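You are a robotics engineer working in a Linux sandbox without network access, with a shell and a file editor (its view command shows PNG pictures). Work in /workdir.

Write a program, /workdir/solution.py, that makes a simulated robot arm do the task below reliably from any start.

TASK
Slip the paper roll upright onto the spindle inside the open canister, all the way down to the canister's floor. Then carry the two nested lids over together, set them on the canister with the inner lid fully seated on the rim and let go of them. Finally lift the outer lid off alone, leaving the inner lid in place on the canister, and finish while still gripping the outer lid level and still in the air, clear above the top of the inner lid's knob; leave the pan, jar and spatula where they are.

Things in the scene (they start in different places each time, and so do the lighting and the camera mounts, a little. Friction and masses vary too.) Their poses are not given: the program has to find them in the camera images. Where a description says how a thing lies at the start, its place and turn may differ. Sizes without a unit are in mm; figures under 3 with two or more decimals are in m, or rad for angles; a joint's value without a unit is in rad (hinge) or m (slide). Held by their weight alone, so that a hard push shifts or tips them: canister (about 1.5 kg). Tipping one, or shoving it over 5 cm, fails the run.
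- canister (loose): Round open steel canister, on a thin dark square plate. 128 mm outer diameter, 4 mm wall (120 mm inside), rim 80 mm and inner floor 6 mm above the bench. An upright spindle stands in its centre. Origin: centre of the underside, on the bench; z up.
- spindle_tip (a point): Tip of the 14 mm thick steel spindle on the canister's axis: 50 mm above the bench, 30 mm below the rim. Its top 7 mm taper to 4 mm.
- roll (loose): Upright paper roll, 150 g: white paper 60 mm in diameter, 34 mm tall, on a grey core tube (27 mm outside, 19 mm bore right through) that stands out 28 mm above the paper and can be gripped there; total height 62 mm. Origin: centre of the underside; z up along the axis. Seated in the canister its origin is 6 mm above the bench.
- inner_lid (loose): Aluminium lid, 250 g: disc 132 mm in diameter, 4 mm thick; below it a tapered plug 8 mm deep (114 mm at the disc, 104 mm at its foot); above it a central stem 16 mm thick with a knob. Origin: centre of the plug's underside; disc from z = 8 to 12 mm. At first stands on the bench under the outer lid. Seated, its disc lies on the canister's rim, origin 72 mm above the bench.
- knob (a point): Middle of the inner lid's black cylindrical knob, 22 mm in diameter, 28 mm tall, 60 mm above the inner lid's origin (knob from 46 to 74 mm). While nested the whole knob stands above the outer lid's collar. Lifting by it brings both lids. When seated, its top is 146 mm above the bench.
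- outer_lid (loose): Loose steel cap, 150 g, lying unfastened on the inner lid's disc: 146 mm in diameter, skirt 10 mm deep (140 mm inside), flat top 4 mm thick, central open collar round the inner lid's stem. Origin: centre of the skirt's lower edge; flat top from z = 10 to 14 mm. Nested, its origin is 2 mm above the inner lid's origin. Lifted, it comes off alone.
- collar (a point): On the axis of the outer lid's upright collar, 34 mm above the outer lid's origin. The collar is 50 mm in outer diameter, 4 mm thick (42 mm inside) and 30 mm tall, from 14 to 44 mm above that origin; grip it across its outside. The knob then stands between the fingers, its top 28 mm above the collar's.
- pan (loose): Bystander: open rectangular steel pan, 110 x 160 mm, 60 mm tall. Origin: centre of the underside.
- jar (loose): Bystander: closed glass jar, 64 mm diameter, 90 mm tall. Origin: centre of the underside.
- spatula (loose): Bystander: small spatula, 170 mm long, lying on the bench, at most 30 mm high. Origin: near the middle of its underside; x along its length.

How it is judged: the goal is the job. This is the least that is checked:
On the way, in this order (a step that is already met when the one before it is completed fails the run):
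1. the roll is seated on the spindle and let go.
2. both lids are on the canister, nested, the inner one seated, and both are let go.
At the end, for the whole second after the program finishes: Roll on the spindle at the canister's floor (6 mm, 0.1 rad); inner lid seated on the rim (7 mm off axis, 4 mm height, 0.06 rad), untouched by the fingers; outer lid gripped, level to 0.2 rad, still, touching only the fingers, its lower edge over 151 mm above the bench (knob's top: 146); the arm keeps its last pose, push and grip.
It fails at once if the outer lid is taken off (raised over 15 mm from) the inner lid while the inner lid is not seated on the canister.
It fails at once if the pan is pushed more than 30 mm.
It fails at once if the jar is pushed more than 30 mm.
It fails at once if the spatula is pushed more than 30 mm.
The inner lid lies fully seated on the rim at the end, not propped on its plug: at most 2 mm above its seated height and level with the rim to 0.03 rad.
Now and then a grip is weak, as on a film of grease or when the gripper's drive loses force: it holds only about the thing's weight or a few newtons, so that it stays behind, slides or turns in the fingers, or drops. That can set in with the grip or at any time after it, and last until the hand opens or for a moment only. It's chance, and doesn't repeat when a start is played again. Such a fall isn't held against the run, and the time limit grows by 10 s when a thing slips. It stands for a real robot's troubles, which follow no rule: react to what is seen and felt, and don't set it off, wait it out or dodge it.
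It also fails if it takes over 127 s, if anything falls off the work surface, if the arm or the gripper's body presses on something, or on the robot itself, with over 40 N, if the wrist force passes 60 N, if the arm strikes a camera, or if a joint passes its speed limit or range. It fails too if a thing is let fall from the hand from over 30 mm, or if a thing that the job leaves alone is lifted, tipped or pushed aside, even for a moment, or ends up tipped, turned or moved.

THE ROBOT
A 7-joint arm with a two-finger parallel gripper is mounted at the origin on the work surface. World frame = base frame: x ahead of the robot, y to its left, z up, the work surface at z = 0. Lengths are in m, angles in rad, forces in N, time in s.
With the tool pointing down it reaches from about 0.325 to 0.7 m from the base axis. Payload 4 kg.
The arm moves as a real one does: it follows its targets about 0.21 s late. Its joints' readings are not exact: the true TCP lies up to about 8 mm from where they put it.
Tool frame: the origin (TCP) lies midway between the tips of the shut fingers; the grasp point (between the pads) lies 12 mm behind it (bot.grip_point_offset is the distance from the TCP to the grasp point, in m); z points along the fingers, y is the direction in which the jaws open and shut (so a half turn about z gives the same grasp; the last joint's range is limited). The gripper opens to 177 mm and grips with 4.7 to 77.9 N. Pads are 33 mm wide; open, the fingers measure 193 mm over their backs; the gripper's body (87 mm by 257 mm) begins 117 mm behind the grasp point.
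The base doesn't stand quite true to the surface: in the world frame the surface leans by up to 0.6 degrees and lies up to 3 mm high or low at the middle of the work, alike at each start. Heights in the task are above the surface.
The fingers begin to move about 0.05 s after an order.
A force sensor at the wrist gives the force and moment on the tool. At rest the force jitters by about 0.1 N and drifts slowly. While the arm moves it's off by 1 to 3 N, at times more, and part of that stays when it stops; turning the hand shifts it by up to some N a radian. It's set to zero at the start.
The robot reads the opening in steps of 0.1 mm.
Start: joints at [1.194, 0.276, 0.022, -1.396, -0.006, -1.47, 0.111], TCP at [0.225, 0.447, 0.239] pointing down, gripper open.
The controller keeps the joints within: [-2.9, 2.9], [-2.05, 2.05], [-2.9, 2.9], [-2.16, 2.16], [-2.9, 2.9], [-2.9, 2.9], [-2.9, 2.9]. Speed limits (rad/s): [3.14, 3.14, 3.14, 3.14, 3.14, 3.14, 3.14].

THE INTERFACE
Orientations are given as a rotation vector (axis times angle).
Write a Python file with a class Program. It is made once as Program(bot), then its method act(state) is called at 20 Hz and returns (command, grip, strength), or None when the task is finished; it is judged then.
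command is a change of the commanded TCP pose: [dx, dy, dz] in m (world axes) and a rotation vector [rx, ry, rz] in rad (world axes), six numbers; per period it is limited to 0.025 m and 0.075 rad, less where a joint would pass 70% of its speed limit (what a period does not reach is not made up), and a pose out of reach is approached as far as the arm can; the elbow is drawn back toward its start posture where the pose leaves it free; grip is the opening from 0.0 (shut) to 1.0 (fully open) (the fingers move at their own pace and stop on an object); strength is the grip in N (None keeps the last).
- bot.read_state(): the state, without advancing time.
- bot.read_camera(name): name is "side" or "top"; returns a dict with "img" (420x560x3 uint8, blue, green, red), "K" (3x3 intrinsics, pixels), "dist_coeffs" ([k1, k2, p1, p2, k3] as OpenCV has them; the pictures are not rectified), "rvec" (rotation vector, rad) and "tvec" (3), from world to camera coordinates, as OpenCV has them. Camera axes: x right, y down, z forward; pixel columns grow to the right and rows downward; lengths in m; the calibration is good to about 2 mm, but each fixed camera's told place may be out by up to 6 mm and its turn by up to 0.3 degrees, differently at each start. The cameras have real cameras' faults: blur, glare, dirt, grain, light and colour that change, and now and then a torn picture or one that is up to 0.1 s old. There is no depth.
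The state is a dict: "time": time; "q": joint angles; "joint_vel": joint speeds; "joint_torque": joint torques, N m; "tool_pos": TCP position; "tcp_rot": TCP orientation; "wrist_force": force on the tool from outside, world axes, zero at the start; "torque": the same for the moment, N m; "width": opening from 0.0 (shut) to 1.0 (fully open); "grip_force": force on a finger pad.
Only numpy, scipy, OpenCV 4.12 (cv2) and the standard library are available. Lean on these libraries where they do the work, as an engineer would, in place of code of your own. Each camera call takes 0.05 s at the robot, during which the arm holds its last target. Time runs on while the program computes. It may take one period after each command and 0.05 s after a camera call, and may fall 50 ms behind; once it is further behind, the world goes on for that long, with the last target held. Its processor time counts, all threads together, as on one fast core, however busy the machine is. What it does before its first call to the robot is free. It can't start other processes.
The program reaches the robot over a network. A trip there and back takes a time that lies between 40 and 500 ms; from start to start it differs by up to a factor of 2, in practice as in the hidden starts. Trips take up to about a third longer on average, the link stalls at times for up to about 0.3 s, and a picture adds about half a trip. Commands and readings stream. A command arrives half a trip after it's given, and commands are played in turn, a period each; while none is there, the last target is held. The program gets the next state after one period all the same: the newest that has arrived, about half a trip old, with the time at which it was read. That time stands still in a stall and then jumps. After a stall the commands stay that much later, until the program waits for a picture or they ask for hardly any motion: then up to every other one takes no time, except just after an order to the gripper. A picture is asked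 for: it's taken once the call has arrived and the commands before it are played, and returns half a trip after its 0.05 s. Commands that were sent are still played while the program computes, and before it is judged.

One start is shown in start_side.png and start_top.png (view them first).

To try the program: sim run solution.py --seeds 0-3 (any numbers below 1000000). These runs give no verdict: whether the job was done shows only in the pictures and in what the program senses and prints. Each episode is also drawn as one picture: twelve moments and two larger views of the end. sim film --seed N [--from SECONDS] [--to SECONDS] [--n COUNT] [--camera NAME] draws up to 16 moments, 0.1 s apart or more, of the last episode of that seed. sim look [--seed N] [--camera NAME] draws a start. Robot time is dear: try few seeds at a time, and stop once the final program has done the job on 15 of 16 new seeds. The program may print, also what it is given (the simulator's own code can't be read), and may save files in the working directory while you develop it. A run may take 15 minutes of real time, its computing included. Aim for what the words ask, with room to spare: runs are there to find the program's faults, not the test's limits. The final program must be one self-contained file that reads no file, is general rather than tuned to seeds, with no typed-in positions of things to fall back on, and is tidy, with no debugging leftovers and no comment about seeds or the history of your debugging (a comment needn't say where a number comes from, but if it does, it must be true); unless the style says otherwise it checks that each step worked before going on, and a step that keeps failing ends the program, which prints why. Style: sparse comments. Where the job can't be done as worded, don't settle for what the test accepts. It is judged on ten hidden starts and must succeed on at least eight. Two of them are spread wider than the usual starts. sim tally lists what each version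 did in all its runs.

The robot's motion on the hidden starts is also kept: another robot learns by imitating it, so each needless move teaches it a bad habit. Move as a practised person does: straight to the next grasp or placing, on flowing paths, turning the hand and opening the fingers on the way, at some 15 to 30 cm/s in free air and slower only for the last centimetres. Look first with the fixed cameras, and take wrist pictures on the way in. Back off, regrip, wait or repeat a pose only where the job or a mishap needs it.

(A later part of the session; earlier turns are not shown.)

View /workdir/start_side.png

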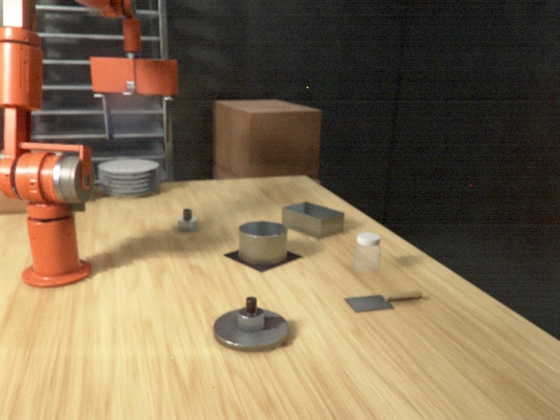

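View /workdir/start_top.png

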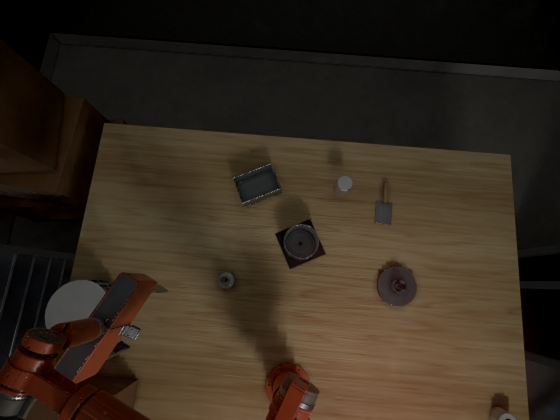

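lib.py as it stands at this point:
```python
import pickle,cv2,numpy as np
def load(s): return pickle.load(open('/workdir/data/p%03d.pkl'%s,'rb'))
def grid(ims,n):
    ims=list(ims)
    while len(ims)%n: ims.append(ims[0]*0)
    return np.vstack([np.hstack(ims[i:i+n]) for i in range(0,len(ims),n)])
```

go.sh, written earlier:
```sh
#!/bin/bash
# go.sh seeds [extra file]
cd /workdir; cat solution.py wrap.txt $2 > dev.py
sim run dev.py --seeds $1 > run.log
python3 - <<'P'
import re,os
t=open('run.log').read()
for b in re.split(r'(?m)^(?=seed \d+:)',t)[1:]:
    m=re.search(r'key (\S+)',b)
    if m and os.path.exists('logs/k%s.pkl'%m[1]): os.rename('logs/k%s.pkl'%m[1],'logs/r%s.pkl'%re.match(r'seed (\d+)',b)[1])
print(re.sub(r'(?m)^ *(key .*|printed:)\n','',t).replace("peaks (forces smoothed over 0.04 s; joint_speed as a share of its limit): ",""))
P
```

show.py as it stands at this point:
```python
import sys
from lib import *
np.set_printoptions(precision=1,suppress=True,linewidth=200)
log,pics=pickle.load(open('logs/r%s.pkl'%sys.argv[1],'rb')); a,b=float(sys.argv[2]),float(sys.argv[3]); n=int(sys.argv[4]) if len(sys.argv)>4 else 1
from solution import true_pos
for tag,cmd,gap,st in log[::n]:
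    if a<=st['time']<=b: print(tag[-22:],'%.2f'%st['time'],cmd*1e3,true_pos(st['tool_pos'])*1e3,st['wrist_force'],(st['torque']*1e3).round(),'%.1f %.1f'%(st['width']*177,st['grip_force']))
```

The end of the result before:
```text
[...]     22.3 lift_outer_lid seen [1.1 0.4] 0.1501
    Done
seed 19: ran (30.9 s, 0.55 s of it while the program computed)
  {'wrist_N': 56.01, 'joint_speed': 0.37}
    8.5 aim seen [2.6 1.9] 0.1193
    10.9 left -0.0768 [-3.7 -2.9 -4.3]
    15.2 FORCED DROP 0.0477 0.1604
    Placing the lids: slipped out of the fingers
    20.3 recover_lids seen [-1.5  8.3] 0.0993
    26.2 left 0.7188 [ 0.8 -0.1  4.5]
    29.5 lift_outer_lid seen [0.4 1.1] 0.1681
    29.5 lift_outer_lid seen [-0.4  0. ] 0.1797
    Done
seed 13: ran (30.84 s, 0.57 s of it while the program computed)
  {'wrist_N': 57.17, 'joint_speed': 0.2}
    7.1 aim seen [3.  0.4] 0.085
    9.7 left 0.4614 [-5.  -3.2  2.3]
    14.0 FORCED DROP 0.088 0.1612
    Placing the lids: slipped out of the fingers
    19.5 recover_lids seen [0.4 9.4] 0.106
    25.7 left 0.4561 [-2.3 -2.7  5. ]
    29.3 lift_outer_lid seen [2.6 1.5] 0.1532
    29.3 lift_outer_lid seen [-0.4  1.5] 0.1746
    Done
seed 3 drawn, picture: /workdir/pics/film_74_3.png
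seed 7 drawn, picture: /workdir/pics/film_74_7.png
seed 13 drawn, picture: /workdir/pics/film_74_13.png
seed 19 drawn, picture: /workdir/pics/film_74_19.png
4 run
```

```bash
cd /workdir; sed -i 's/s.forces\[-1\] - a\[-1\]/s.forces[-1] - a[2]/' wrap.txt; cat solution.py; ./go.sh 100-111 | grep -v drawn
```

```text
"""Put the roll on the spindle, seat both lids on the canister, then lift the outer lid off."""
from collections import deque

import cv2
import numpy as np
from scipy.spatial.transform import Rotation

cv2.setNumThreads(1)

DT = 0.05
UP = np.array([0.0, 0.0, 1.0])
LEVEL = np.eye(3)[:2]
FULL_GAP = 0.177
TRIES = 4

# Rig calibration: the true TCP is the read one, turned about the base and raised.
ARM_TURN = Rotation.from_rotvec(-0.0072 * UP)
ARM_RISE = 0.0025 * UP
BENCH = np.array([-0.0048, 0.0084, 0.0004])

# Shapes are stacks of upright cylinders: (radius, bottom, top).
ROLL = [(0.030, 0.0, 0.034), (0.0135, 0.034, 0.062)]
INNER_LID = [(0.066, 0.008, 0.012), (0.008, 0.012, 0.046), (0.011, 0.046, 0.074)]
OUTER_LID = [(0.073, 0.002, 0.016), (0.025, 0.016, 0.046)]
LIDS = OUTER_LID + INNER_LID[2:]
CANISTER = [(0.064, 0.003, 0.080)]
PLATE_HALF = 0.074
FLOOR, SPINDLE_TIP, RIM, LID_SEAT = 0.006, 0.050, 0.080, 0.072

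# Fingertip heights above the underside of what is gripped.
CORE_GRIP, KNOB_GRIP, COLLAR_GRIP = 0.041, 0.052, 0.025
CARRY, EMPTY_CARRY = 0.110, 0.135
CREEP = 0.014
LIGHT, FIRM = 3.5, 10.0
COLLAR_GAP = 0.082
SEEN = 0.065
CELL = 0.003


class Mishap(Exception):
    pass


class Stuck(Exception):
    pass


def on_bench(point):
    return np.array([point[0], point[1], BENCH @ [point[0], point[1], 1]])


def true_pos(reading):
    return ARM_TURN.apply(np.array(reading)) + ARM_RISE


class Picture:
    def __init__(self, shot):
        self.shot = shot
        self.rot = cv2.Rodrigues(np.asarray(shot["rvec"], float))[0]
        self.eye = -self.rot.T @ shot["tvec"]
        img = cv2.GaussianBlur(shot["img"].astype(np.float32), (0, 0), 0.7)
        log = np.log(img + 0.15 * np.percentile(img[::4, ::4], 80) + 2)
        self.light = (log[..., 1] + log[..., 2]) / 2
        self.blue = log[..., 0] - self.light
        both = np.dstack([self.light, 2.5 * self.blue])
        self.slope = np.dstack([cv2.Sobel(both, -1, 1, 0, scale=1 / 8), cv2.Sobel(both, -1, 0, 1, scale=1 / 8)])

    def project(self, points):
        c = points @ self.rot.T + self.shot["tvec"]
        x, y = c[..., 0] / c[..., 2], c[..., 1] / c[..., 2]
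        k1, k2, p1, p2, k3 = self.shot["dist_coeffs"]
        r2 = x * x + y * y
        radial = 1 + r2 * (k1 + r2 * (k2 + r2 * k3))
        u = x * radial + 2 * p1 * x * y + p2 * (r2 + 2 * x * x)
        v = y * radial + 2 * p2 * x * y + p1 * (r2 + 2 * y * y)
        K = self.shot["K"]
        return np.stack([K[0, 0] * u + K[0, 2], K[1, 1] * v + K[1, 2]], -1).astype(np.float32)

    def sample(self, layer, points):
        return cv2.remap(layer, self.project(points), None, cv2.INTER_CUBIC, borderMode=cv2.BORDER_REPLICATE)

    def across(self, point):
        """Level unit vector at right angles to the line of sight."""
        side = np.cross(point - self.eye, UP)
        return side / np.linalg.norm(side)

    def hidden(self, points, solids):
        ray = self.eye - points
        out = np.zeros(len(points), bool)
        for origin, shape in solids:
            for radius, low, high in shape:
                t0 = np.maximum((origin[2] + low - points[:, 2]) / ray[:, 2], 0)
                t1 = (origin[2] + high - 3e-4 - points[:, 2]) / ray[:, 2]
                off, run = points[:, :2] - origin[:2], ray[:, :2]
                t = np.clip(-(off * run).sum(1) / (run * run).sum(1), t0, t1)
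                out |= (t1 > t0) & (np.linalg.norm(off + t[:, None] * run, axis=1) < radius - 3e-4)
        return out

    def outline(self, origin, shape, turn=None, others=()):
        """Visible edge points of a shape, with their image normals scaled by the length they stand for."""
        curves = []
        for radius, low, high in shape:
            a = np.linspace(0, 2 * np.pi, int(radius / 0.0006))
            ring = radius * np.c_[np.cos(a), np.sin(a), 0 * a]
            curves += [ring + low * UP, ring + high * UP]
            rise = np.linspace(low, high, int((high - low) / 0.003) + 2)[:, None] * UP
            curves += [rise + s * radius * self.across(origin) for s in (-1, 1)]
        if turn is not None:
            edge = np.linspace([PLATE_HALF, -PLATE_HALF, 0.002], [PLATE_HALF, PLATE_HALF, 0.002], 36)
            curves += [Rotation.from_rotvec((turn + k * np.pi / 2) * UP).apply(edge) for k in range(4)]
        a = origin + np.vstack([c[:-1] for c in curves])
        b = origin + np.vstack([c[1:] for c in curves])
        keep = ~self.hidden((a + b) / 2, [(origin, shape), *others])
        step = self.project(b[keep]) - self.project(a[keep])
        return (a + b)[keep] / 2, step[:, ::-1] * [1, -1]

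    def edge_score(self, points, normals, shifts):
        g = self.sample(self.slope, points + shifts[:, None])
        length = np.linalg.norm(normals, axis=1) + 1e-9
        nx, ny = (normals / length[:, None]).T.astype(np.float32)
        cross = np.hypot(g[..., 0] * nx + g[..., 2] * ny, g[..., 1] * nx + g[..., 3] * ny)
        along = np.hypot(g[..., 0] * ny - g[..., 2] * nx, g[..., 1] * ny - g[..., 3] * nx)
        return (np.sqrt(cross + 0.01) - np.sqrt(along + 0.01)) @ length / length.sum()

    def fit(self, origin, shape, axes, reach, turn=None, others=()):
        """Slide a shape along two axes until its outline lies on the picture's edges."""
        points, normals = self.outline(origin, shape, turn, others)
        if len(points) < 20:
            return origin, 0.0
        best = np.zeros(3)
        for span, step in ((reach, 0.0015), ((0.0016, 0.0016), 0.0004)):
            u, v = np.meshgrid(*[np.arange(-s, s + 1e-6, step) for s in span])
            shifts = best + np.c_[u.ravel(), v.ravel()] @ np.array(axes)
            score = self.edge_score(points, normals, shifts)
            best = shifts[score.argmax()]
        return origin + best, float(score.max())


def disc(radius, size):
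    a = np.arange(-round(size / CELL), round(size / CELL) + 1) * CELL
    return np.clip((radius - np.hypot(a, a[:, None])) / CELL + 0.5, 0, 1).astype(np.float32)


def mean_over(layer, mask):
    return cv2.filter2D(layer, -1, mask / mask.sum(), borderType=cv2.BORDER_REPLICATE)


def likeness(layer, template):
    return cv2.matchTemplate(np.pad(layer, len(template) // 2, mode="edge"), template, cv2.TM_CCOEFF_NORMED)


class Plan:
    """Finds things in the top picture, resampled on level planes. Steel and paper are bluer than wood."""

    def __init__(self, picture):
        self.pic = picture
        x, y = np.meshgrid(np.arange(0.0, 0.84, CELL), np.arange(-0.72, 0.72, CELL), indexing="ij")
        self.grid = np.dstack([x, y, BENCH[0] * x + BENCH[1] * y + BENCH[2]])
        radius = np.hypot(x, y)
        self.reachable = (radius > 0.28) & (radius < 0.77) & (x > 0.06)

    def light(self, z):
        return self.pic.sample(self.pic.light, self.grid + z * UP)

    def blue(self, z):
        return self.pic.sample(self.pic.blue, self.grid + z * UP)

    def outside(self, origin, radius):
        return np.linalg.norm((self.grid - origin)[..., :2], axis=2) > radius

    def peak(self, score, area=True):
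        score = score * (self.reachable & area)
        at = np.unravel_index(np.argmax(score), score.shape)
        return at, score[at]

    def dark_centre(self, z, radius, ring_z, inner, outer):
        ring = mean_over(self.light(ring_z), disc(outer, outer) - disc(inner, outer))
        return ring - mean_over(self.light(z), disc(radius, radius))

    def canister(self):
        layer = self.blue(0.0) - 0.5 * self.light(0.0)
        body = disc(0.070, 0.114)
        a = (np.arange(len(body)) - len(body) // 2) * CELL
        turns = np.arange(0, np.pi / 2, np.pi / 18)
        scores = []
        for c, s in zip(np.cos(turns), np.sin(turns)):
            far = np.maximum(abs(c * a[:, None] + s * a), abs(c * a - s * a[:, None]))
            plate = np.clip((PLATE_HALF - far) / CELL + 0.5, 0, 1).astype(np.float32)
            scores.append(likeness(layer, plate - 0.4 * body))
        scores = np.array(scores)
        at, score = self.peak(scores.max(0))
        if score < 0.7:
            return None, None
        turn = turns[scores[:, at[0], at[1]].argmax()]
        origin, _ = self.pic.fit(self.grid[at], CANISTER, LEVEL, (0.009, 0.009), turn)
        turn = max(turn + np.linspace(-0.12, 0.12, 13),
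                   key=lambda t: self.pic.edge_score(*self.pic.outline(origin, CANISTER, t), np.zeros((1, 3)))[0])
        return self.pic.fit(origin, CANISTER, LEVEL, (0.003, 0.003), turn)[0], turn

    def lids(self, area):
        shape = likeness(self.blue(0.014), disc(0.073, 0.087))
        knob = self.dark_centre(0.065, 0.012, 0.016, 0.035, 0.065)
        at, score = self.peak(shape * np.clip(0.6 + 2 * knob, 0, 1), area)
        return self.pic.fit(self.grid[at], LIDS, LEVEL, (0.006, 0.006))[0] if score > 0.7 else None

    def roll(self, area):
        shape = likeness(self.blue(0.028), disc(0.030, 0.042))
        core = self.dark_centre(0.056, 0.011, 0.034, 0.018, 0.028)
        at, score = self.peak(shape * np.clip(0.2 + 4 * core, 0, 1), area)
        return self.pic.fit(self.grid[at], ROLL, LEVEL, (0.006, 0.006))[0] if score > 0.7 else None


def round_corners(points):
    dense = [points[0]]
    for a, b, c in zip(points, points[1:], points[2:]):
        ends = []
        for other in (a, c):
            leg = other - b
            length = np.linalg.norm(leg) + 1e-9
            upright = abs(leg[2]) > 0.9 * length
            cut = min(0.05, 0.55 * length) if upright else min(0.08 + 0.15 * length, length / 2)
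            ends.append(b + leg * cut / length)
        t = np.linspace(0, 1, 40)[:, None]
        dense.extend((1 - t) ** 2 * ends[0] + 2 * t * (1 - t) * b + t * t * ends[1])
    return np.array(dense + [points[-1]])


def trajectory(points, speed=0.28, end_speed=0.0, accel=0.9):
    """One target per period along the rounded path, easing into its last centimetres."""
    dense = round_corners(points)
    arc = np.r_[0, np.cumsum(np.linalg.norm(np.diff(dense, axis=0), axis=1))] + 1e-9 * np.arange(len(dense))
    s, ds = np.linspace(0, arc[-1], max(int(arc[-1] / 0.003), 8), retstep=True)
    path = np.column_stack([np.interp(s, arc, d) for d in dense.T])
    bend = np.linalg.norm(np.gradient(np.gradient(path, ds, axis=0), ds, axis=0), axis=1)
    v = np.minimum(np.minimum(speed, np.sqrt(1.3 / (bend + 1e-6))), 0.035 + 5 * np.minimum(s[-1] - s, 1.3 * s))
    v[0], v[-1] = 0.0, end_speed
    for i in range(1, len(v)):
        v[i] = min(v[i], np.sqrt(v[i - 1] ** 2 + 2 * accel * ds))
    for i in range(len(v) - 2, -1, -1):
        v[i] = min(v[i], np.sqrt(v[i + 1] ** 2 + 2 * accel * ds))
    when = np.r_[0, np.cumsum(2 * ds / (v[1:] + v[:-1]))]
    ticks = np.linspace(0, when[-1], int(np.ceil(when[-1] / DT)) + 1)[1:]
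    return np.column_stack([np.interp(ticks, when, d) for d in path.T])


def arch(start, goal, height):
    """Waypoints up to a height above the bench, across, round the base if need be, and down."""
    a, b = (on_bench(p) + height * UP for p in (start, goal))
    if start[2] > a[2] - 0.003:
        a, points = start, []
    else:
        points = [a]
    run = (b - a)[:2]
    if np.linalg.norm(run) < 0.003 and goal[2] < start[2] - 0.015:
        return [goal]
    near = a + (b - a) * np.clip(-(a[:2] @ run) / (run @ run + 1e-9), 0.3, 0.7)
    radius = np.hypot(*near[:2])
    if radius < 0.37:
        points.append(np.r_[near[:2] * 0.41 / radius, near[2]])
    return points + ([b, goal] if goal[2] < b[2] - 0.003 else [goal])


class Program:
    def __init__(self, bot):
        self.bot = bot
        self.gap, self.strength = FULL_GAP, 20.0
        self.held, self.aimed = None, False
        self.forces = deque(maxlen=8)
        self.script = self.run()

    def act(self, state):
        self.state = state
        self.forces.append(np.array(state["wrist_force"]))
        try:
            return next(self.script, None)
        except Stuck as reason:
            print("Stopped:", reason)
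            return None

    @property
    def tcp(self):
        return true_pos(self.state["tool_pos"])

    @property
    def width(self):
        return self.state["width"] * FULL_GAP

    def look(self, name):
        picture = Picture(self.bot.read_camera(name))
        self.state = self.bot.read_state()
        self.check_grip()
        return picture

    def check_grip(self):
        if self.held and self.width < self.held - 0.004:
            raise Mishap("slipped out of the fingers")

    def step(self, target, turn=(0.0, 0.0, 0.0)):
        self.check_grip()
        move = ARM_TURN.apply(target - self.target, inverse=True)
        self.target = target
        return np.r_[move, turn], self.gap / FULL_GAP, self.strength

    def hold(self, periods):
        for _ in range(periods):
            yield self.step(self.target)

    def settle(self):
        for _ in range(40):
            if np.linalg.norm(self.tcp - self.target) < 0.003:
                return
            yield self.step(self.target)

    def move(self, waypoints, **limits):
        targets = trajectory([self.target, *waypoints], **limits)
        turn = (self.upright * self.hand.inv()).as_rotvec()
        done = np.sin(np.pi / 2 * np.clip(np.linspace(0, 1.3, len(targets) + 1), 0, 1)) ** 2
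        for target, share in zip(targets, np.diff(done)):
            command = self.step(target, turn * share)
            self.hand = Rotation.from_rotvec(turn * share) * self.hand
            yield command

    def grip(self, size, strength):
        yield from self.hold(3)
        # Not fully shut, so that fingers which lose the collar do not catch the knob.
        self.gap, self.strength = size - 0.012, strength
        yield from self.hold(6)
        for period in range(40):
            if self.width < size - 0.006:
                break
            if self.width < size + 0.004 and self.state["grip_force"] > 0.3 * strength:
                self.held = min(self.width, size)
                return
            yield self.step(self.target + (0.001 * UP if period < 10 else 0))
        if abs(self.width - size) > 0.004:
            raise Mishap("the fingers did not close on it")
        self.held = self.width

    def release(self, gap):
        self.held, self.gap = None, gap
        yield from self.hold(3)

    def lower(self, goal, catch, clear, rest, catch_force=FIRM):
        """Go down to goal until something bears the hand; returns the height left.

        The hand creeps between the heights catch and clear and just above goal. Readings come late,
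        so the target stays near the hand until they show it past catch and running free.
        """
        speed = CREEP
        for _ in range(160):
            z, left = self.target[2], self.tcp[2] - goal[2]
            push = min(self.forces[-1][2], self.forces[-2][2]) - rest[2]
            passed = self.tcp[2] < catch - 0.004
            if left < 0.0003 or push > (LIGHT if left < 0.0015 else FIRM if passed else catch_force):
                yield self.step(np.r_[self.target[:2], max(z, self.tcp[2] - 0.0005)])
< truncated lines 356-379 >
...elf.look("top"))
            self.canister, self.plate_turn = plan.canister()
            if self.canister is None:
                continue
            self.lids = plan.lids(plan.outside(self.canister, 0.11))
            if self.lids is None:
                continue
            self.roll = plan.roll(plan.outside(self.canister, 0.085) & plan.outside(self.lids, 0.09))
            if self.roll is not None:
                break
        else:
            raise Stuck("cannot find the canister, the lids and the roll in the top picture")
        for _ in range(TRIES):
            self.first_side = side = self.look("side")
            # The jaws close across the side camera's view, so it sees how far they shift what they grip.
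            self.across = side.across(self.canister)
            seen, score = side.fit(self.canister, CANISTER, [self.across, UP], (0.024, 0.018), self.plate_turn,
                                   [(self.lids, LIDS), (self.roll, ROLL)])
            if score > SEEN:
                break
        else:
            raise Stuck("cannot find the canister in the side picture")
        self.along = np.cross(UP, self.across)
        self.upright = Rotation.from_matrix(np.c_[self.along, self.across, -UP])
        self.side_error = seen - self.canister
        self.shift = 0.5 * (self.side_error @ self.across) * self.across

    def offset_seen(self, side, origin, shape, reach):
        """How far across and up a shape is seen from origin, measured against the canister."""
        axes = np.array([self.across, UP])
        can, _ = side.fit(self.canister + self.side_error, CANISTER, axes, (0.006, 0.006), self.plate_turn,
                          [(origin + self.side_error, shape)])
        guess = origin + can - self.canister
        seen, score = side.fit(guess, shape, axes, reach, None, [(can, CANISTER)])
        return axes @ (seen - guess), score

    def aim(self, shape, grip_height):
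        """Line the held thing up with the canister; returns how far it has slid down in the fingers."""
        yield from self.hold(4)
        for _ in range(TRIES):
            side = self.look("side")
            (beside, above), score = self.offset_seen(side, self.tcp - self.shift - grip_height * UP, shape, (0.015, 0.021))
            if score > 0.8 * SEEN:
                self.shift, self.aimed = self.shift - beside * self.across, True
                return -above if above < -0.004 else 0.0
        return 0.0

    def place_roll(self):
        yield from self.pick(self.roll, CORE_GRIP, 0.027, 16.0)
        over = self.canister + self.shift + (CORE_GRIP + 0.068) * UP
        yield from self.move(arch(self.target, over, CARRY + CORE_GRIP))
        slid = yield from self.aim(ROLL, CORE_GRIP)
        rest = self.state["wrist_force"]
        base = self.canister + self.shift + (CORE_GRIP + slid) * UP
        tip = base[2] + SPINDLE_TIP
        way = 0.0
        for offset in (0.0, 0.008, 0.015, -0.008):
            goal = base + way * offset * self.along + FLOOR * UP
            if offset:
                print("The roll missed the spindle; trying beside it")
                yield from self.move([np.r_[self.target[:2], tip + 0.008], np.r_[goal[:2], tip + 0.008]])
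                yield from self.settle()
            left = yield from self.lower(goal, tip + 0.001, tip - 0.008 - slid, rest, LIGHT)
            if left < 0.022:
                break
            # Caught on the spindle, the roll tips and pushes the hand away from it.
            yield from self.hold(6)
            way = way or -np.copysign(1.0, (np.mean(self.forces, axis=0) - rest) @ self.along)
        else:
            raise Stuck("the roll does not go onto the spindle")
        yield from self.release(0.055)
        if left > 0.004:
            raise Mishap("it stopped short of the floor")

    def place_lids(self):
        yield from self.pick(self.lids, KNOB_GRIP, 0.022, 15.0)
        rim = self.canister[2] + RIM + KNOB_GRIP
        over = np.r_[(self.canister + self.shift)[:2], rim + (0.003 if self.aimed else 0.008)]
        yield from self.move(arch(self.target, over, CARRY + KNOB_GRIP), end_speed=CREEP)
        if not self.aimed:
            yield from self.aim(LIDS, KNOB_GRIP)
        seat = self.canister + self.shift + (LID_SEAT + KNOB_GRIP) * UP
        left = yield from self.lower(seat, rim, seat[2], np.median(self.forces, axis=0))
        yield from self.release(COLLAR_GAP)
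        if left > 0.002:
            raise Mishap("they stopped short of the seat")

    def lift_outer_lid(self):
        seat = self.canister + LID_SEAT * UP
        self.gap, self.grip_at = COLLAR_GAP, seat + self.shift + COLLAR_GRIP * UP
        yield from self.hold(2)
        yield from self.move(arch(self.target, self.grip_at, 0.185))
        yield from self.grip(0.050, 20.0)
        yield from self.move([self.grip_at + 0.104 * UP], speed=0.2)
        yield from self.hold(8)
        for _ in range(TRIES):
            side = self.look("side")
            outer, outer_score = self.offset_seen(side, self.tcp - self.shift - COLLAR_GRIP * UP, OUTER_LID, (0.009, 0.024))
            inner, inner_score = self.offset_seen(side, seat, INNER_LID, (0.012, 0.012))
            if (outer_score > SEEN and outer[1] < -0.008) or self.state["grip_force"] < 0.7 * self.strength:
                raise Mishap("it is slipping in the fingers")
            if min(outer_score, inner_score) > SEEN and (abs(inner) < (0.006, 0.004)).all():
                return
        raise Stuck("cannot see the outer lid in the hand and the inner lid on the rim")

    def stayed_behind(self, side, origin, shape):
        gone = self.lost_at - self.grip_at
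        if np.linalg.norm(gone[:2]) > 0.008 or gone[2] > 0.05:
            return False
        before, good = self.offset_seen(self.first_side, origin, shape, (0.009, 0.012))
        now, score = self.offset_seen(side, origin, shape, (0.015, 0.012))
        return score > max(0.6 * good, SEEN) and (abs(now - before) < (0.010, 0.002)).all()

    def swing_aside(self):
        bearing = np.arctan2(self.lost_at[1], self.lost_at[0])
        bearing = np.copysign(np.clip(abs(bearing) + 0.65, 0.95, 1.45), bearing)
        yield from self.move(arch(self.target, np.array([0.48 * np.cos(bearing), 0.48 * np.sin(bearing), 0.2]), 0.2))
        yield from self.hold(6)

    def look_again(self):
        """A new plan, and the part of it in which a thing that was lost may stand."""
        plan = Plan(self.look("top"))
        return plan, ~plan.outside(self.lost_at, 0.2) & plan.outside(self.canister, 0.085)

    def follow_canister(self, top, cover):
        found, score = top.fit(self.canister, CANISTER, LEVEL, (0.012, 0.012), self.plate_turn, cover)
        if score > 2 * SEEN:
            self.canister = found

    def recover_roll(self):
        """Find the roll again; True if it is on the spindle already."""
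        yield from self.release(0.055)
        if self.stayed_behind(self.look("side"), self.roll, ROLL):
            return False
        yield from self.swing_aside()
        for _ in range(TRIES):
            plan, near = self.look_again()
            self.follow_canister(plan.pic, [])
            inside, score = plan.pic.fit(self.canister + FLOOR * UP, ROLL, LEVEL, (0.009, 0.009))
            if score > 0.14 and np.linalg.norm((inside - self.canister)[:2]) < 0.005:
                return True
            self.roll = plan.roll(near & plan.outside(self.lids, 0.09))
            if self.roll is not None:
                return False
        raise Stuck("the roll is neither upright on the bench nor on the spindle")

    def recover_lids(self):
        """Find the lids again; True if they are seated already."""
        yield from self.release(0.062)
        side = self.look("side")
        if self.stayed_behind(side, self.lids, LIDS):
            return False
        yield from self.swing_aside()
        for _ in range(TRIES):
            plan, near = self.look_again()
            self.lids = plan.lids(near & plan.outside(self.canister, 0.11))
            if self.lids is not None:
                self.follow_canister(plan.pic, [(self.lids, LIDS)])
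                return False
            on_rim, _ = plan.pic.fit(self.canister + LID_SEAT * UP, LIDS, LEVEL, (0.045, 0.045))
            seen, score = self.offset_seen(side, on_rim, LIDS, (0.009, 0.015))
            if score > 1.5 * SEEN and abs(seen[0]) < 0.006:
                self.follow_canister(plan.pic, [(on_rim, [(0.078, 0.002, 0.016)])])
                off = (on_rim - self.canister) * [1, 1, 0]
                distance = np.linalg.norm(off) + 1e-9
                # Propped on its plug, a lid stands higher and leans its knob toward the axis.
                self.lids = on_rim + np.clip(0.6 * (distance - 0.003), 0, 0.003) * (UP - off / distance)
                return distance < 0.0035 and seen[1] < 0.003
        raise Stuck("the lids lie neither flat on the bench nor on the canister")

    def recover_outer_lid(self):
        """Put the outer lid back if it is still in the hand, and see that it is nested."""
        if abs(self.width - 0.050) < 0.004:
            yield from self.move([self.grip_at + 0.025 * UP], end_speed=CREEP)
            yield from self.lower(self.grip_at, self.grip_at[2] + 0.012, self.grip_at[2], np.median(self.forces, axis=0))
        yield from self.release(COLLAR_GAP)
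        for _ in range(TRIES):
            seen, score = self.offset_seen(self.look("side"), self.canister + LID_SEAT * UP, LIDS, (0.012, 0.015))
            if score > SEEN and (abs(seen) < (0.010, 0.006)).all():
                return False
        raise Stuck("the outer lid does not lie on the inner lid")

    def attempt(self, name, action, recover):
        for tries_left in reversed(range(TRIES)):
            try:
                yield from action()
                return
            except Mishap as mishap:
                if not tries_left:
                    raise Stuck(f"{name} keeps failing: {mishap}") from None
                print(f"{name}: {mishap}")
            self.held, self.lost_at = None, self.tcp
            if (yield from recover()):
                return

    def run(self):
        # The controller starts with its target on the true pose and then steers the readings to it.
        self.target = true_pos(self.tcp)
        self.hand = Rotation.from_rotvec(self.state["tcp_rot"])
        self.survey()
        yield from self.attempt("Placing the roll", self.place_roll, self.recover_roll)
        yield from self.attempt("Placing the lids", self.place_lids, self.recover_lids)
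        yield from self.attempt("Lifting the outer lid", self.lift_outer_lid, self.recover_outer_lid)
        print("Done")
seed 100: ran (25.3 s, 0.46 s of it while the program computed)
  {'wrist_N': 9.29, 'joint_speed': 0.29}
    8.3 aim seen [-1.5  1.9] 0.1038
    10.6 left 0.0772 [-0.2  0.1  0.1]
    17.4 left 0.4314 [-0.9  0.6  8.6]
    Lifting the outer lid: slipped out of the fingers
    20.4 recover_outer_lid seen [1.9 0. ] 0.1173
    23.9 lift_outer_lid seen [ 4.1 -1.5] 0.1215
    23.9 lift_outer_lid seen [ 0.7 -0.4] 0.1874
    Done
seed 101: ran (20.54 s, 0.52 s of it while the program computed)
  {'wrist_N': 15.76, 'joint_speed': 0.22}
    6.9 aim seen [0.4 0.8] 0.1091
    9.3 left 0.5186 [-1.8 -0.7  9.1]
    15.6 left 0.7258 [-1.6  1.2  9.5]
    19.1 lift_outer_lid seen [-4.1 -2.3] 0.1498
    19.1 lift_outer_lid seen [-1.5  0. ] 0.1904
    Done
seed 102: ran (24.51 s, 0.37 s of it while the program computed)
  {'wrist_N': 38.61, 'joint_speed': 0.32}
    7.5 aim seen [ 4.5 -2.6] 0.1348
    9.9 left 4.0402 [-3.7  0.9 27.2]
    Placing the roll: it stopped short of the floor
    19.4 left 0.6196 [1.  1.3 7.3]
    23.0 lift_outer_lid seen [0.8 0.4] 0.1874
    23.0 lift_outer_lid seen [-1.9  0.4] 0.2084
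    Done
seed 103: ran (22.75 s, 0.47 s of it while the program computed)
  {'wrist_N': 13.79, 'joint_speed': 0.29}
    8.7 aim seen [-2.6  3.8] 0.1066
    11.1 left 0.1492 [0.5 1.7 4.3]
    17.8 left 0.5572 [-1.5  0.3 12.3]
    21.3 lift_outer_lid seen [0.8 0.4] 0.1613
    21.3 lift_outer_lid seen [0.8 1.5] 0.1947
    Done
seed 104: ran (22.12 s, 0.34 s of it while the program computed)
  {'wrist_N': 16.64, 'joint_speed': 0.25}
    8.3 aim seen [-1.5 -0.4] 0.0822
    10.8 left 0.0556 [2.7 1.1 2.8]
    17.1 left 0.4607 [ 0.3 -1.3  7.6]
    20.6 lift_outer_lid seen [-4.5 -3. ] 0.1425
    20.6 lift_outer_lid seen [-1.1 -1.9] 0.1719
    Done
seed 105: ran (20.24 s, 0.17 s of it while the program computed)
  {'wrist_N': 11.98, 'joint_speed': 0.24}
    6.3 aim seen [6.7 0.4] 0.0996
    8.6 left 0.3928 [-0.8  0.2  7.7]
    15.4 left 0.2836 [2.8 2.3 5.3]
    18.8 lift_outer_lid seen [ 0.4 -0.7] 0.1418
    18.8 lift_outer_lid seen [-1.1  0.4] 0.177
    Done
seed 106: ran (23.15 s, 0.47 s of it while the program computed)
  {'wrist_N': 11.35, 'joint_speed': 0.22}
    8.3 aim seen [-1.1 -1.1] 0.1085
    10.7 left 0.0426 [-0.  -0.4  0.4]
    18.2 left 0.5194 [-0.6  0.8  8.6]
    21.7 lift_outer_lid seen [ 3.4 -1.1] 0.1228
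    21.7 lift_outer_lid seen [0.4 0. ] 0.1925
    Done
seed 107: ran (26.17 s, 0.23 s of it while the program computed)
  {'wrist_N': 26.07, 'joint_speed': 0.25}
    7.9 aim seen [-6.4  0.8] 0.1107
    10.6 left 0.4302 [-8.  -0.3 11.5]
    17.2 left 0.804 [-2.2  1.2 10.2]
    Lifting the outer lid: slipped out of the fingers
    20.8 recover_outer_lid seen [ 1.9 -1.9] 0.1452
    24.7 lift_outer_lid seen [-1.1 -3. ] 0.1478
    24.7 lift_outer_lid seen [ 1.9 -1.1] 0.1854
    Done
seed 108: ran (21.55 s, 0.26 s of it while the program computed)
  {'wrist_N': 12.75, 'joint_speed': 0.24}
    6.9 aim seen [ 4.9 -1.9] 0.1225
    9.5 left 0.4043 [-1.9 -1.   7.6]
    16.7 left 0.6404 [-1.1  0.3  6.4]
    20.1 lift_outer_lid seen [ 2.6 -1.9] 0.1379
    20.1 lift_outer_lid seen [-1.9 -1.1] 0.1981
    Done
seed 109: ran (24.84 s, 0.4 s of it while the program computed)
  {'wrist_N': 18.04, 'joint_speed': 0.26}
    9.9 aim seen [-1.1  0. ] 0.089
    12.5 left 0.1784 [-4.   2.3  0.7]
    19.5 left 0.38 [-1.9  1.5 11.5]
    23.3 lift_outer_lid seen [ 1.5 -3. ] 0.1567
    23.3 lift_outer_lid seen [2.6 0. ] 0.1871
    Done
seed 110: ran (27.79 s, 0.41 s of it while the program computed)
  {'wrist_N': 10.75, 'joint_speed': 0.25}
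    Placing the roll: slipped out of the fingers
    7.6 stayed_behind seen [-0.8 -0.4] 0.1751
    7.6 stayed_behind seen [-3.4  1.5] 0.1733
    13.1 aim seen [-1.5  2.2] 0.1419
    16.0 left 0.3275 [-1.8  0.5  6.4]
    22.8 left 0.7013 [-1.5  0.4  8.1]
    26.3 lift_outer_lid seen [ 2.6 -0.8] 0.1676
    26.3 lift_outer_lid seen [1.1 0. ] 0.1343
    Done
seed 111: ran (24.16 s, 0.23 s of it while the program computed)
  {'wrist_N': 15.17, 'joint_speed': 0.25}
    9.2 aim seen [1.5 2.6] 0.1434
    11.7 left 0.1683 [-0.5  0.5  3.3]
    19.1 left 0.5685 [-1.4  1.7 11.1]
    22.7 lift_outer_lid seen [ 3. -3.] 0.1556
    22.7 lift_outer_lid seen [1.5 0.4] 0.181
    Done
12 run
```

```bash
cd /workdir; cat > ov.py <<'E'
import sys
from lib import *
from solution import *
np.set_printoptions(precision=1,suppress=True,linewidth=200)
ims=[]
for s in sys.argv[1:]:
  log,pics=pickle.load(open('logs/r%s.pkl'%s,'rb'))
  for name,fn,c,st,v in pics:
    if fn not in('aim','lift_outer_lid'): continue
    p=Picture(c); ax=v['across']; axes=np.array([ax,UP]); tcp=true_pos(st['tool_pos'])
    sh,h=(ROLL,CORE_GRIP) if fn=='aim' else (OUTER_LID,COLLAR_GRIP)
    o=tcp-v['shift']-h*UP
    can,_=p.fit(v['canister']+v['side_error'],CANISTER,axes,(.006,.006),v['plate_turn'],[(o+v['side_error'],sh)])
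    g=o+can-v['canister']; q,sc=p.fit(g,sh,axes,(.015,.021),None,[(can,CANISTER)])
    hist=[(l[3]['time'],(true_pos(l[3]['tool_pos'])-tcp)@ax*1e3) for l in log if st['time']-.6<l[3]['time']<st['time']+.15]
    print(s,fn,'seen-tcp %.1f'%((q-tcp)@ax*1e3),'tcp-target %.1f'%((tcp-v['target'])@ax*1e3),'can %.1f'%((can-v['canister']-v['side_error'])@ax*1e3),[(round(a-st['time'],2),round(float(b),1)) for a,b in hist][-5:])
    u=np.round(p.project(tcp-.04*UP)).astype(int)
    im=c['img'][u[1]-45:u[1]+45,u[0]-40:u[0]+40]; im=cv2.resize(np.clip(im*(240/np.percentile(im,99)),0,255).astype('u1'),None,fx=5,fy=5,interpolation=cv2.INTER_CUBIC)
    for P in (p.outline(q,sh,None,[(can,CANISTER)])[0],p.outline(can,CANISTER,v['plate_turn'],[(q,sh)])[0]):
      for w in p.project(P)[::2]: cv2.circle(im,tuple(np.round((w-u+[40,45]+.5)*5-.5).astype(int).tolist()),1,(0,0,255),-1)
    cv2.putText(im,s,(5,15),0,.6,(255,0,0)); ims.append(im)
cv2.imwrite('m1.png',grid(ims,4))
E
python3 ov.py 100 101 102 103 104 105 106 107 108 109 110 111; python3 ov.py 100 101 102 107 108 109 >/dev/null
```

View /workdir/m1.png

```text
100 aim seen-tcp -4.5 tcp-target -1.0 can 0.0 [(-0.58, -4.7), (-0.52, -2.3), (0.05, 0.1)]
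100 lift_outer_lid seen-tcp -0.4 tcp-target -0.2 can 0.0 [(-0.55, -0.5), (-0.51, -0.4), (-0.46, -0.3)]
101 aim seen-tcp -1.3 tcp-target -0.8 can -0.4 [(-0.57, 0.3), (-0.52, 0.8), (0.05, 0.1), (0.11, 0.1)]
101 lift_outer_lid seen-tcp -5.8 tcp-target -0.4 can -0.8 [(-0.55, 0.2)]
102 aim seen-tcp 0.9 tcp-target -0.4 can 0.0 [(0.05, 0.0), (0.1, 0.1)]
102 lift_outer_lid seen-tcp 0.9 tcp-target -0.4 can -0.8 [(-0.57, 0.2)]
103 aim seen-tcp -5.8 tcp-target 0.3 can -0.4 [(-0.58, 19.9), (-0.56, 16.8), (0.01, -0.0), (0.05, -0.1)]
103 lift_outer_lid seen-tcp -4.6 tcp-target -0.3 can 0.0 [(-0.57, 0.4)]
104 aim seen-tcp 1.3 tcp-target -0.3 can 0.0 [(0.05, 0.0), (0.08, 0.0), (0.13, 0.1)]
104 lift_outer_lid seen-tcp -4.3 tcp-target -0.3 can -1.1 [(-0.58, -0.1)]
105 aim seen-tcp 7.2 tcp-target -0.6 can -0.4 [(-0.56, -0.4), (-0.48, 1.1), (-0.42, 1.1), (0.08, -0.4), (0.12, -0.3)]
105 lift_outer_lid seen-tcp 7.0 tcp-target -0.6 can -1.1 [(-0.58, 0.6), (-0.53, 0.5), (-0.48, 0.4), (-0.42, 0.2)]
106 aim seen-tcp -2.2 tcp-target -0.3 can 0.4 [(0.08, -0.0), (0.12, -0.0)]
106 lift_outer_lid seen-tcp 0.8 tcp-target -0.1 can 0.0 [(-0.58, 0.7), (-0.52, 0.6), (-0.47, 0.5)]
107 aim seen-tcp -9.2 tcp-target -0.6 can 0.0 [(0.05, 0.1), (0.1, 0.1)]
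107 lift_outer_lid seen-tcp -8.8 tcp-target -0.3 can 1.5 []
108 aim seen-tcp 7.0 tcp-target -1.5 can 0.0 [(-0.58, -16.7), (0.11, 0.7)]
108 lift_outer_lid seen-tcp 9.2 tcp-target -0.2 can -0.4 [(-0.57, -0.5), (-0.5, -0.4)]
109 aim seen-tcp -1.1 tcp-target 0.1 can 0.0 [(0.04, -0.0), (0.09, -0.1), (0.14, -0.1)]
109 lift_outer_lid seen-tcp 0.8 tcp-target -0.3 can 0.4 []
110 aim seen-tcp 4.9 tcp-target 0.1 can 0.4 [(0.05, -0.3)]
110 lift_outer_lid seen-tcp 7.5 tcp-target -0.3 can 0.4 [(-0.57, 0.4)]
111 aim seen-tcp 1.9 tcp-target -0.2 can 0.0 [(-0.59, -1.3), (0.05, 0.0), (0.11, 0.0)]
111 lift_outer_lid seen-tcp 5.3 tcp-target -0.3 can 0.4 []
```

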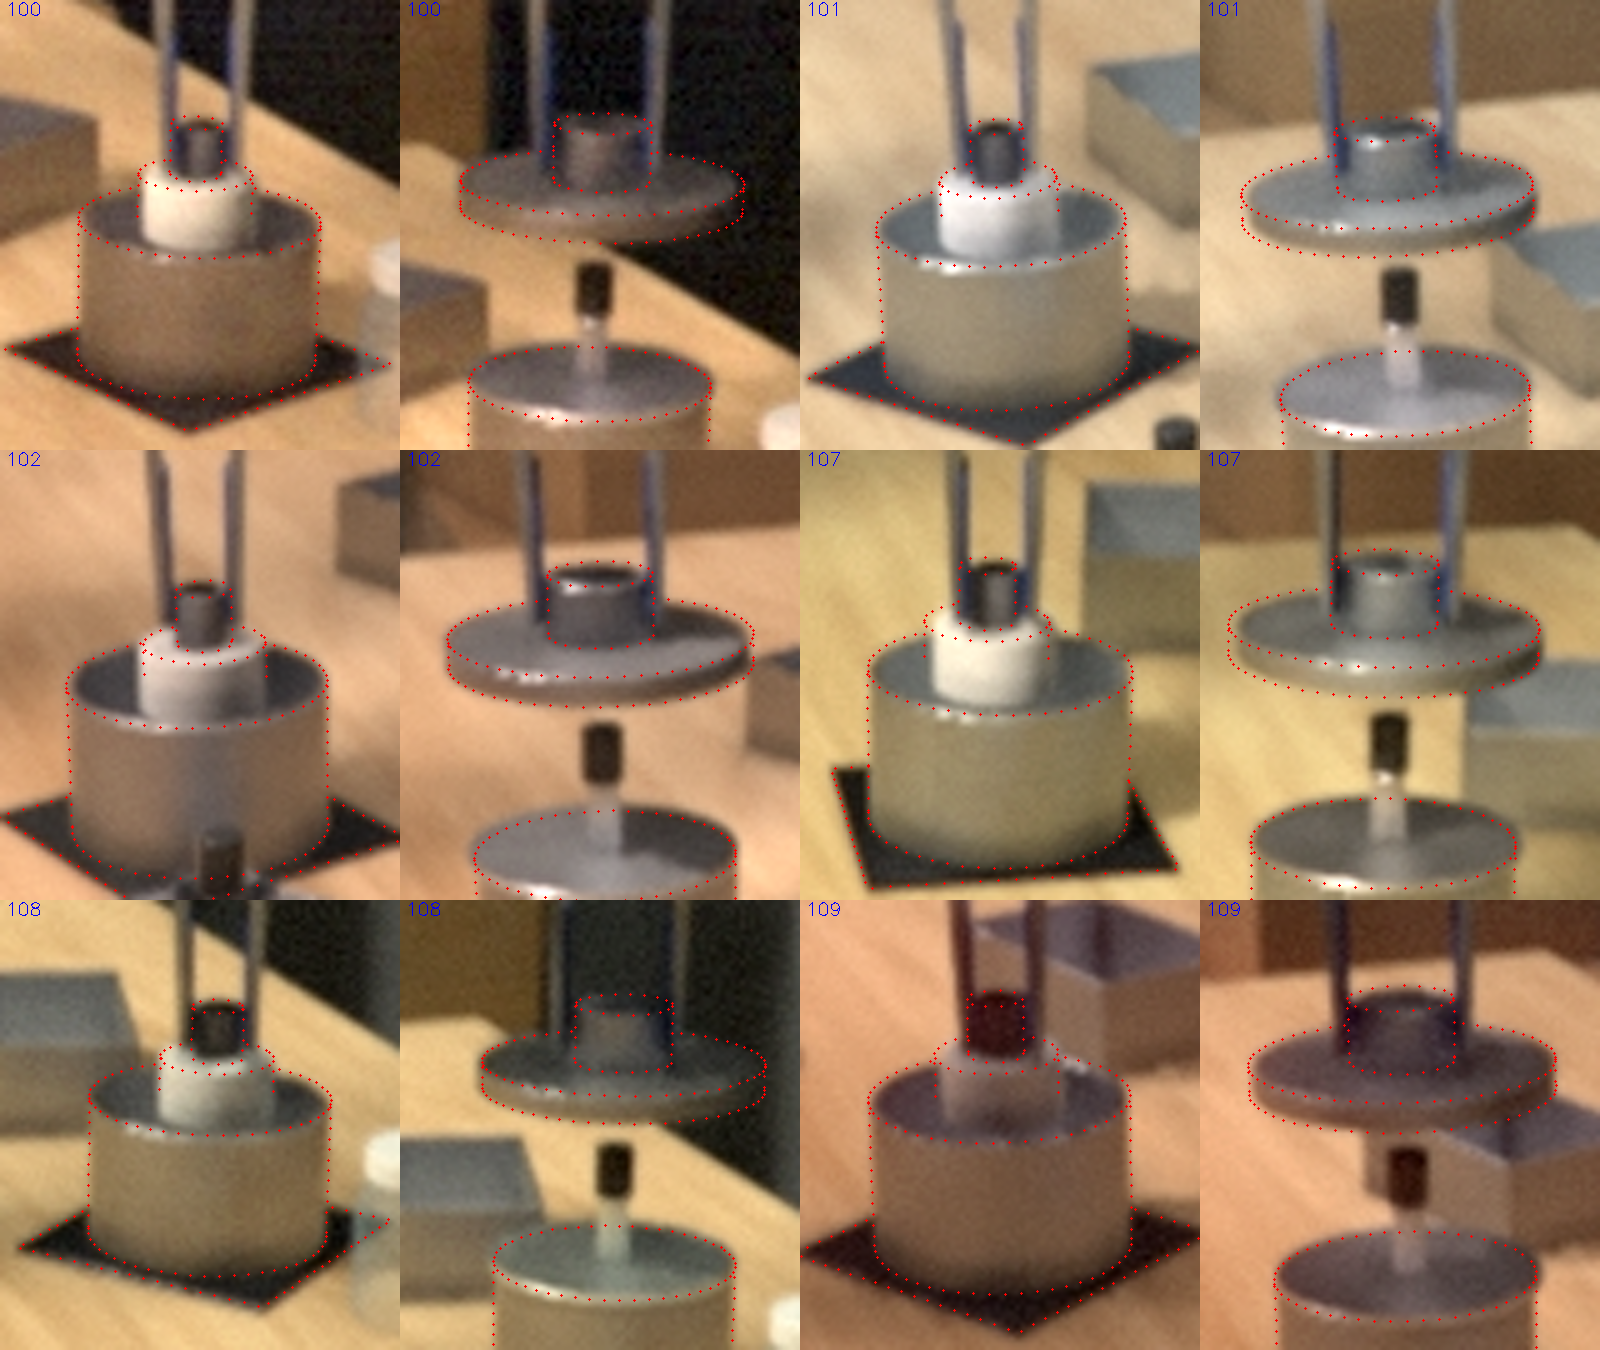

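```bash
cd /workdir; cp solution.py old.py; python3 - <<'E'
t=open('solution.py').read()
def rep(a,b):
    global t
    assert t.count(a)==1,(a,t.count(a)); t=t.replace(a,b)
rep('''    def hidden(self, points, solids):
''','''    def hidden(self, points, solids):
        """Which points the cylinders hide; a point inside one can be seen through its top."""
''')
rep('''                out |= (t1 > t0) & (np.linalg.norm(off + t[:, None] * run, axis=1) < radius - 3e-4)
''','''                nearest, start, top = (np.linalg.norm(off + s[:, None] * run, axis=1) < radius - 3e-4
                                       for s in (t, 0 * t, t1))
                out |= (t1 > t0) & nearest & ~(start & top)
''')
open('solution.py','w').write(t)
E
cat > ev.py <<'E'
from lib import *
import solution as N, old as O, glob
from solution import *
R=[]
for s in list(range(100,112))+[2,3,6,7,8,10,13,19,20,21,17,9,4,18]:
  log,pics=pickle.load(open('logs/r%s.pkl'%s,'rb'))
  for name,fn,c,st,v in pics:
    if fn not in('aim','aim_roll','place_roll') or st['width']*177<24: continue
    ax=v['across']; axes=np.array([ax,UP]); tcp=true_pos(st['tool_pos']); row=[]
    for M in (O,N):
      p=M.Picture(c); g=tcp-v['shift']-CORE_GRIP*UP+v['side_error']
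      q,sc=p.fit(g,ROLL,axes,(.015,.021),None,[(v['canister']+v['side_error'],CANISTER)]); row+=[(q-tcp)@ax*1e3,(q-g)[2]*1e3,sc*100]
    red=np.log((c['img'][...,2]+10.)/(c['img'][...,1]+10.)).astype('f4'); u=np.arange(-.17,.17,.0005); e=[]
    pts=tcp+u[None,:,None]*ax+np.linspace(.15,.19,9)[:,None,None]*UP
    pr=p.sample(red,pts).mean(0); d=np.gradient(cv2.GaussianBlur(pr[None],(0,0),3)[0])
    a=u[:130][d[:130].argmax()]; b=u[-130:][d[-130:].argmin()]
    R.append(row+[(a+b)*500,(b-a)*1e3]); print(s,np.round(R[-1],1))
R=np.array(R); R=R[abs(R[:,7]-np.median(R[:,7]))<6]
for k in (0,3): d=R[:,k]-R[:,6]; print(len(d),d.mean(),d.std(),R[:,k+1].mean(),R[:,k+1].std())
E
python3 ev.py
```

```text
100 [ -4.5   1.5  10.4  -4.5   3.4  10.9  -3.  267. ]
101 [ -1.3   0.8  10.9  -1.3  -0.4  11.1  -6.7 266.5]
102 [  1.   -3.   13.5   0.6  -3.4  12.6  -5.5 266. ]
103 [ -5.8   3.4  10.7  -5.8   3.   11.3  -4.7 255.5]
104 [  1.3  -0.4   8.2   0.9  -0.4   8.4  -1.5 265. ]
105 [  7.4   0.4  10.    7.4   0.4  10.8   1.8 266.5]
106 [ -2.2  -1.1  10.9  -2.3  -1.1  11.7  -5.  260. ]
107 [ -9.2   0.8  11.1  -2.8   1.5  10.5  -8.5 268. ]
108 [  7.   -1.9  12.2   7.   -1.9  12.6   5.  259. ]
109 [ -1.1   0.4   8.9   0.    0.4   9.8   3.3 260.5]
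110 [  4.9   1.1  14.2   5.6   1.5  14.2   6.5 266. ]
111 [  1.9   2.2  14.3   1.9   2.6  14.3   1.  269. ]
2 [  4.8  -1.2   7.8   4.    0.7   9.7   6.3 261.5]
3 [ -0.8   0.4   8.8   3.7  -1.5   9.2   4.3 263.5]
6 [ -3.7   0.4  10.5  -3.3   0.7  10.   -3.7 263.5]
7 [ -5.4   1.5  14.2  -5.4   1.5  13.9  -6.5 265. ]
8 [  1.7   6.4  11.7   2.1   7.1  12.    0.3 259.5]
10 [ -2.9  -3.7  10.5  -2.9  -3.8  10.7  -3.7 263.5]
13 [  0.8   0.8   8.5  -1.1   0.4   9.3   3.  260. ]
19 [  1.    1.9  11.9   1.    1.9  12.2  -1.  259. ]
20 [ -0.9   1.9  13.4  -0.9   1.5  13.8  -3.5 265. ]
21 [  1.5   1.1  11.1   1.1   0.8  11.4  -5.2 263.5]
17 [  2.7   2.6  10.6   2.7   2.6  10.8  -2.5 264. ]
9 [ -6.    3.4   9.9  -6.3   1.8  10.7  -9.7 264.5]
4 [ -1.2   1.1  11.   -1.2   2.3  11.1  -1.  269. ]
18 [ -0.9   1.9  10.6  -0.9   1.5  11.9  -5.  264. ]
25 1.4579999999998925 3.1137976812888897 0.7720000000000168 1.9985034400770993
25 1.8299999999998808 2.911666189658431 0.8040000000000166 2.174484766559657
```

```bash
cd /workdir; cat > ev.py <<'E'
from lib import *
from solution import *
def sym(p,tcp,ax,half,low,mode,high=.10,reach=.015):
    step=.0005; n=int((half+reach)/step)+1; u=np.arange(-n,n+1)*step; m=int(half/step)
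    pts=tcp+u[None,:,None]*ax+np.arange(low,high,.0025)[:,None,None]*UP
    g=p.sample(p.slope,pts)[...,:2]
    mag=np.linalg.norm(g,axis=2,keepdims=True)
    g=g/np.sqrt(mag+.02); a=np.linalg.norm(g,axis=2)
    cs=np.arange(m,len(u)-m); S=[]
    for c in cs:
        w=g[:,c-m:c+m+1]; b=a[:,c-m:c+m+1]
        s1=-(w*w[:,::-1]).sum()/(w*w).sum(); b=b-b.mean(); s2=(b*b[:,::-1]).sum()/(b*b).sum()
        S.append([s1,s2,(s1+s2)/2][mode])
    S=np.array(S); return u[cs[S.argmax()]]*1e3,S.max()
R=[]
for s in list(range(100,112))+[2,3,6,7,8,10,13,19,20,21,17,9,4,18]:
  log,pics=pickle.load(open('logs/r%s.pkl'%s,'rb')); row={}
  for name,fn,c,st,v in pics:
    if fn not in('aim','aim_roll','place_roll','lift_outer_lid') or st['width']*177<24: continue
    ax=v['across']; tcp=true_pos(st['tool_pos']); p=Picture(c); e=v['side_error']-v['shift']; k=fn=='lift_outer_lid'
    r=[sym(p,tcp+e,ax,.048 if k else .036,0 if k else -.04,m) for m in range(3)]
    sh,h=(OUTER_LID,COLLAR_GRIP) if k else (ROLL,CORE_GRIP)
    q,sc=p.fit(tcp+e-h*UP,sh,[ax,UP],(.015,.021),None,[(v['canister']+v['side_error'],CANISTER)])
    row[k]=[x[0]+e@ax*1e3 for x in r]+[(q-tcp)@ax*1e3]+[x[1] for x in r]
  R.append([row[0],row[1]]); print(s,np.round(row[0],2),np.round(row[1],2))
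R=np.array(R); d=R[:,0,:4,None]-R[:,1,None,:4]; print(d.mean(0).round(2)); print(d.std(0).round(2))
E
python3 ev.py
```

```text
100 [-2.5  -2.   -2.   -4.5   0.61  0.73  0.66] [-4.   -4.   -4.   -0.4   0.81  0.79  0.8 ]
101 [-2.3  -2.3  -2.3  -1.3   0.9   0.91  0.9 ] [-3.4  -3.4  -3.4  -5.8   0.89  0.92  0.9 ]
102 [-1.05 -1.05 -1.05  0.55  0.84  0.91  0.87] [-2.05 -2.05 -2.05  0.95  0.81  0.87  0.84]
103 [-4.8  -5.3  -5.3  -5.8   0.37  0.64  0.5 ] [-5.9  -5.4  -5.4  -5.3   0.63  0.82  0.73]
104 [-1.7  -1.7  -1.7   0.9   0.66  0.79  0.73] [-1.2  -1.2  -1.2  -4.3   0.9   0.92  0.91]
105 [5.45 5.45 5.45 7.35 0.69 0.85 0.77] [4.65 4.65 4.65 6.95 0.88 0.93 0.91]
106 [-2.5  -2.   -2.   -2.3   0.49  0.66  0.57] [-3.1  -3.1  -3.1   0.8   0.72  0.81  0.76]
107 [-5.8  -5.8  -5.8  -2.8   0.82  0.83  0.83] [-6.7  -6.7  -6.7  -8.8   0.78  0.82  0.8 ]
108 [6.55 6.55 6.55 6.95 0.37 0.69 0.53] [4.95 4.45 4.95 8.85 0.39 0.8  0.59]
109 [1.5  1.5  1.5  0.   0.75 0.83 0.79] [1.4  0.9  0.9  0.8  0.86 0.91 0.88]
110 [5.   5.   5.   5.6  0.75 0.72 0.73] [4.   4.5  4.5  7.5  0.49 0.82 0.64]
111 [2.4  2.4  2.4  1.9  0.63 0.73 0.68] [0.9  1.4  1.4  5.3  0.61 0.84 0.72]
2 [4.95 4.95 4.95 3.95 0.81 0.81 0.81] [3.85 3.85 3.85 6.65 0.92 0.96 0.94]
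3 [2.75 2.75 2.75 3.75 0.6  0.76 0.68] [1.35 1.85 1.35 1.85 0.87 0.9  0.88]
6 [-0.75 -0.75 -0.75 -3.35  0.62  0.73  0.68] [-2.75 -2.75 -2.75  1.45  0.71  0.86  0.78]
7 [-5.55 -5.05 -5.05 -5.45  0.47  0.67  0.56] [-7.95 -7.45 -7.95 -5.85  0.52  0.45  0.48]
8 [1.7  1.2  1.7  2.1  0.58 0.7  0.64] [2.2  1.7  2.2  0.9  0.57 0.75 0.66]
10 [-2.95 -2.95 -2.95 -2.85  0.63  0.8   0.71] [-3.45 -3.45 -3.45 -2.55  0.9   0.94  0.92]
13 [-0.25  0.25 -0.25 -1.15  0.48  0.65  0.56] [1.25 1.75 1.25 3.75 0.22 0.73 0.47]
19 [ 0.2  -0.3  -0.3   1.    0.66  0.7   0.68] [-1.7  -1.2  -1.7   1.7   0.61  0.51  0.56]
20 [-1.05 -1.05 -1.05 -0.95  0.68  0.78  0.73] [-2.15 -2.15 -2.15  1.75  0.57  0.82  0.69]
21 [-0.65 -0.65 -0.65  1.15  0.79  0.87  0.83] [-1.35 -1.35 -1.35  1.55  0.74  0.8   0.77]
17 [-0.25 -0.25 -0.25  2.65  0.7   0.78  0.74] [-0.95 -0.95 -0.95  3.45  0.82  0.85  0.84]
9 [-7.65 -7.65 -7.65 -6.35  0.34  0.6   0.47] [-8.55 -7.55 -8.05 -4.55  0.46  0.81  0.62]
4 [-0.65 -0.65 -0.65 -1.15  0.28  0.5   0.39] [-0.65 -1.15 -0.65  0.75  0.43  0.5   0.47]
18 [-1.05 -1.05 -1.05 -0.95  0.71  0.72  0.72] [-1.95 -2.45 -2.45  1.35  0.47  0.57  0.52]
[[ 0.86  0.78  0.82 -1.14]
 [ 0.88  0.8   0.84 -1.12]
 [ 0.88  0.8   0.84 -1.12]
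 [ 1.24  1.16  1.2  -0.76]]
[[0.82 0.82 0.81 2.04]
 [0.85 0.84 0.86 1.98]
 [0.86 0.87 0.87 2.02]
 [1.53 1.5  1.52 2.74]]
```

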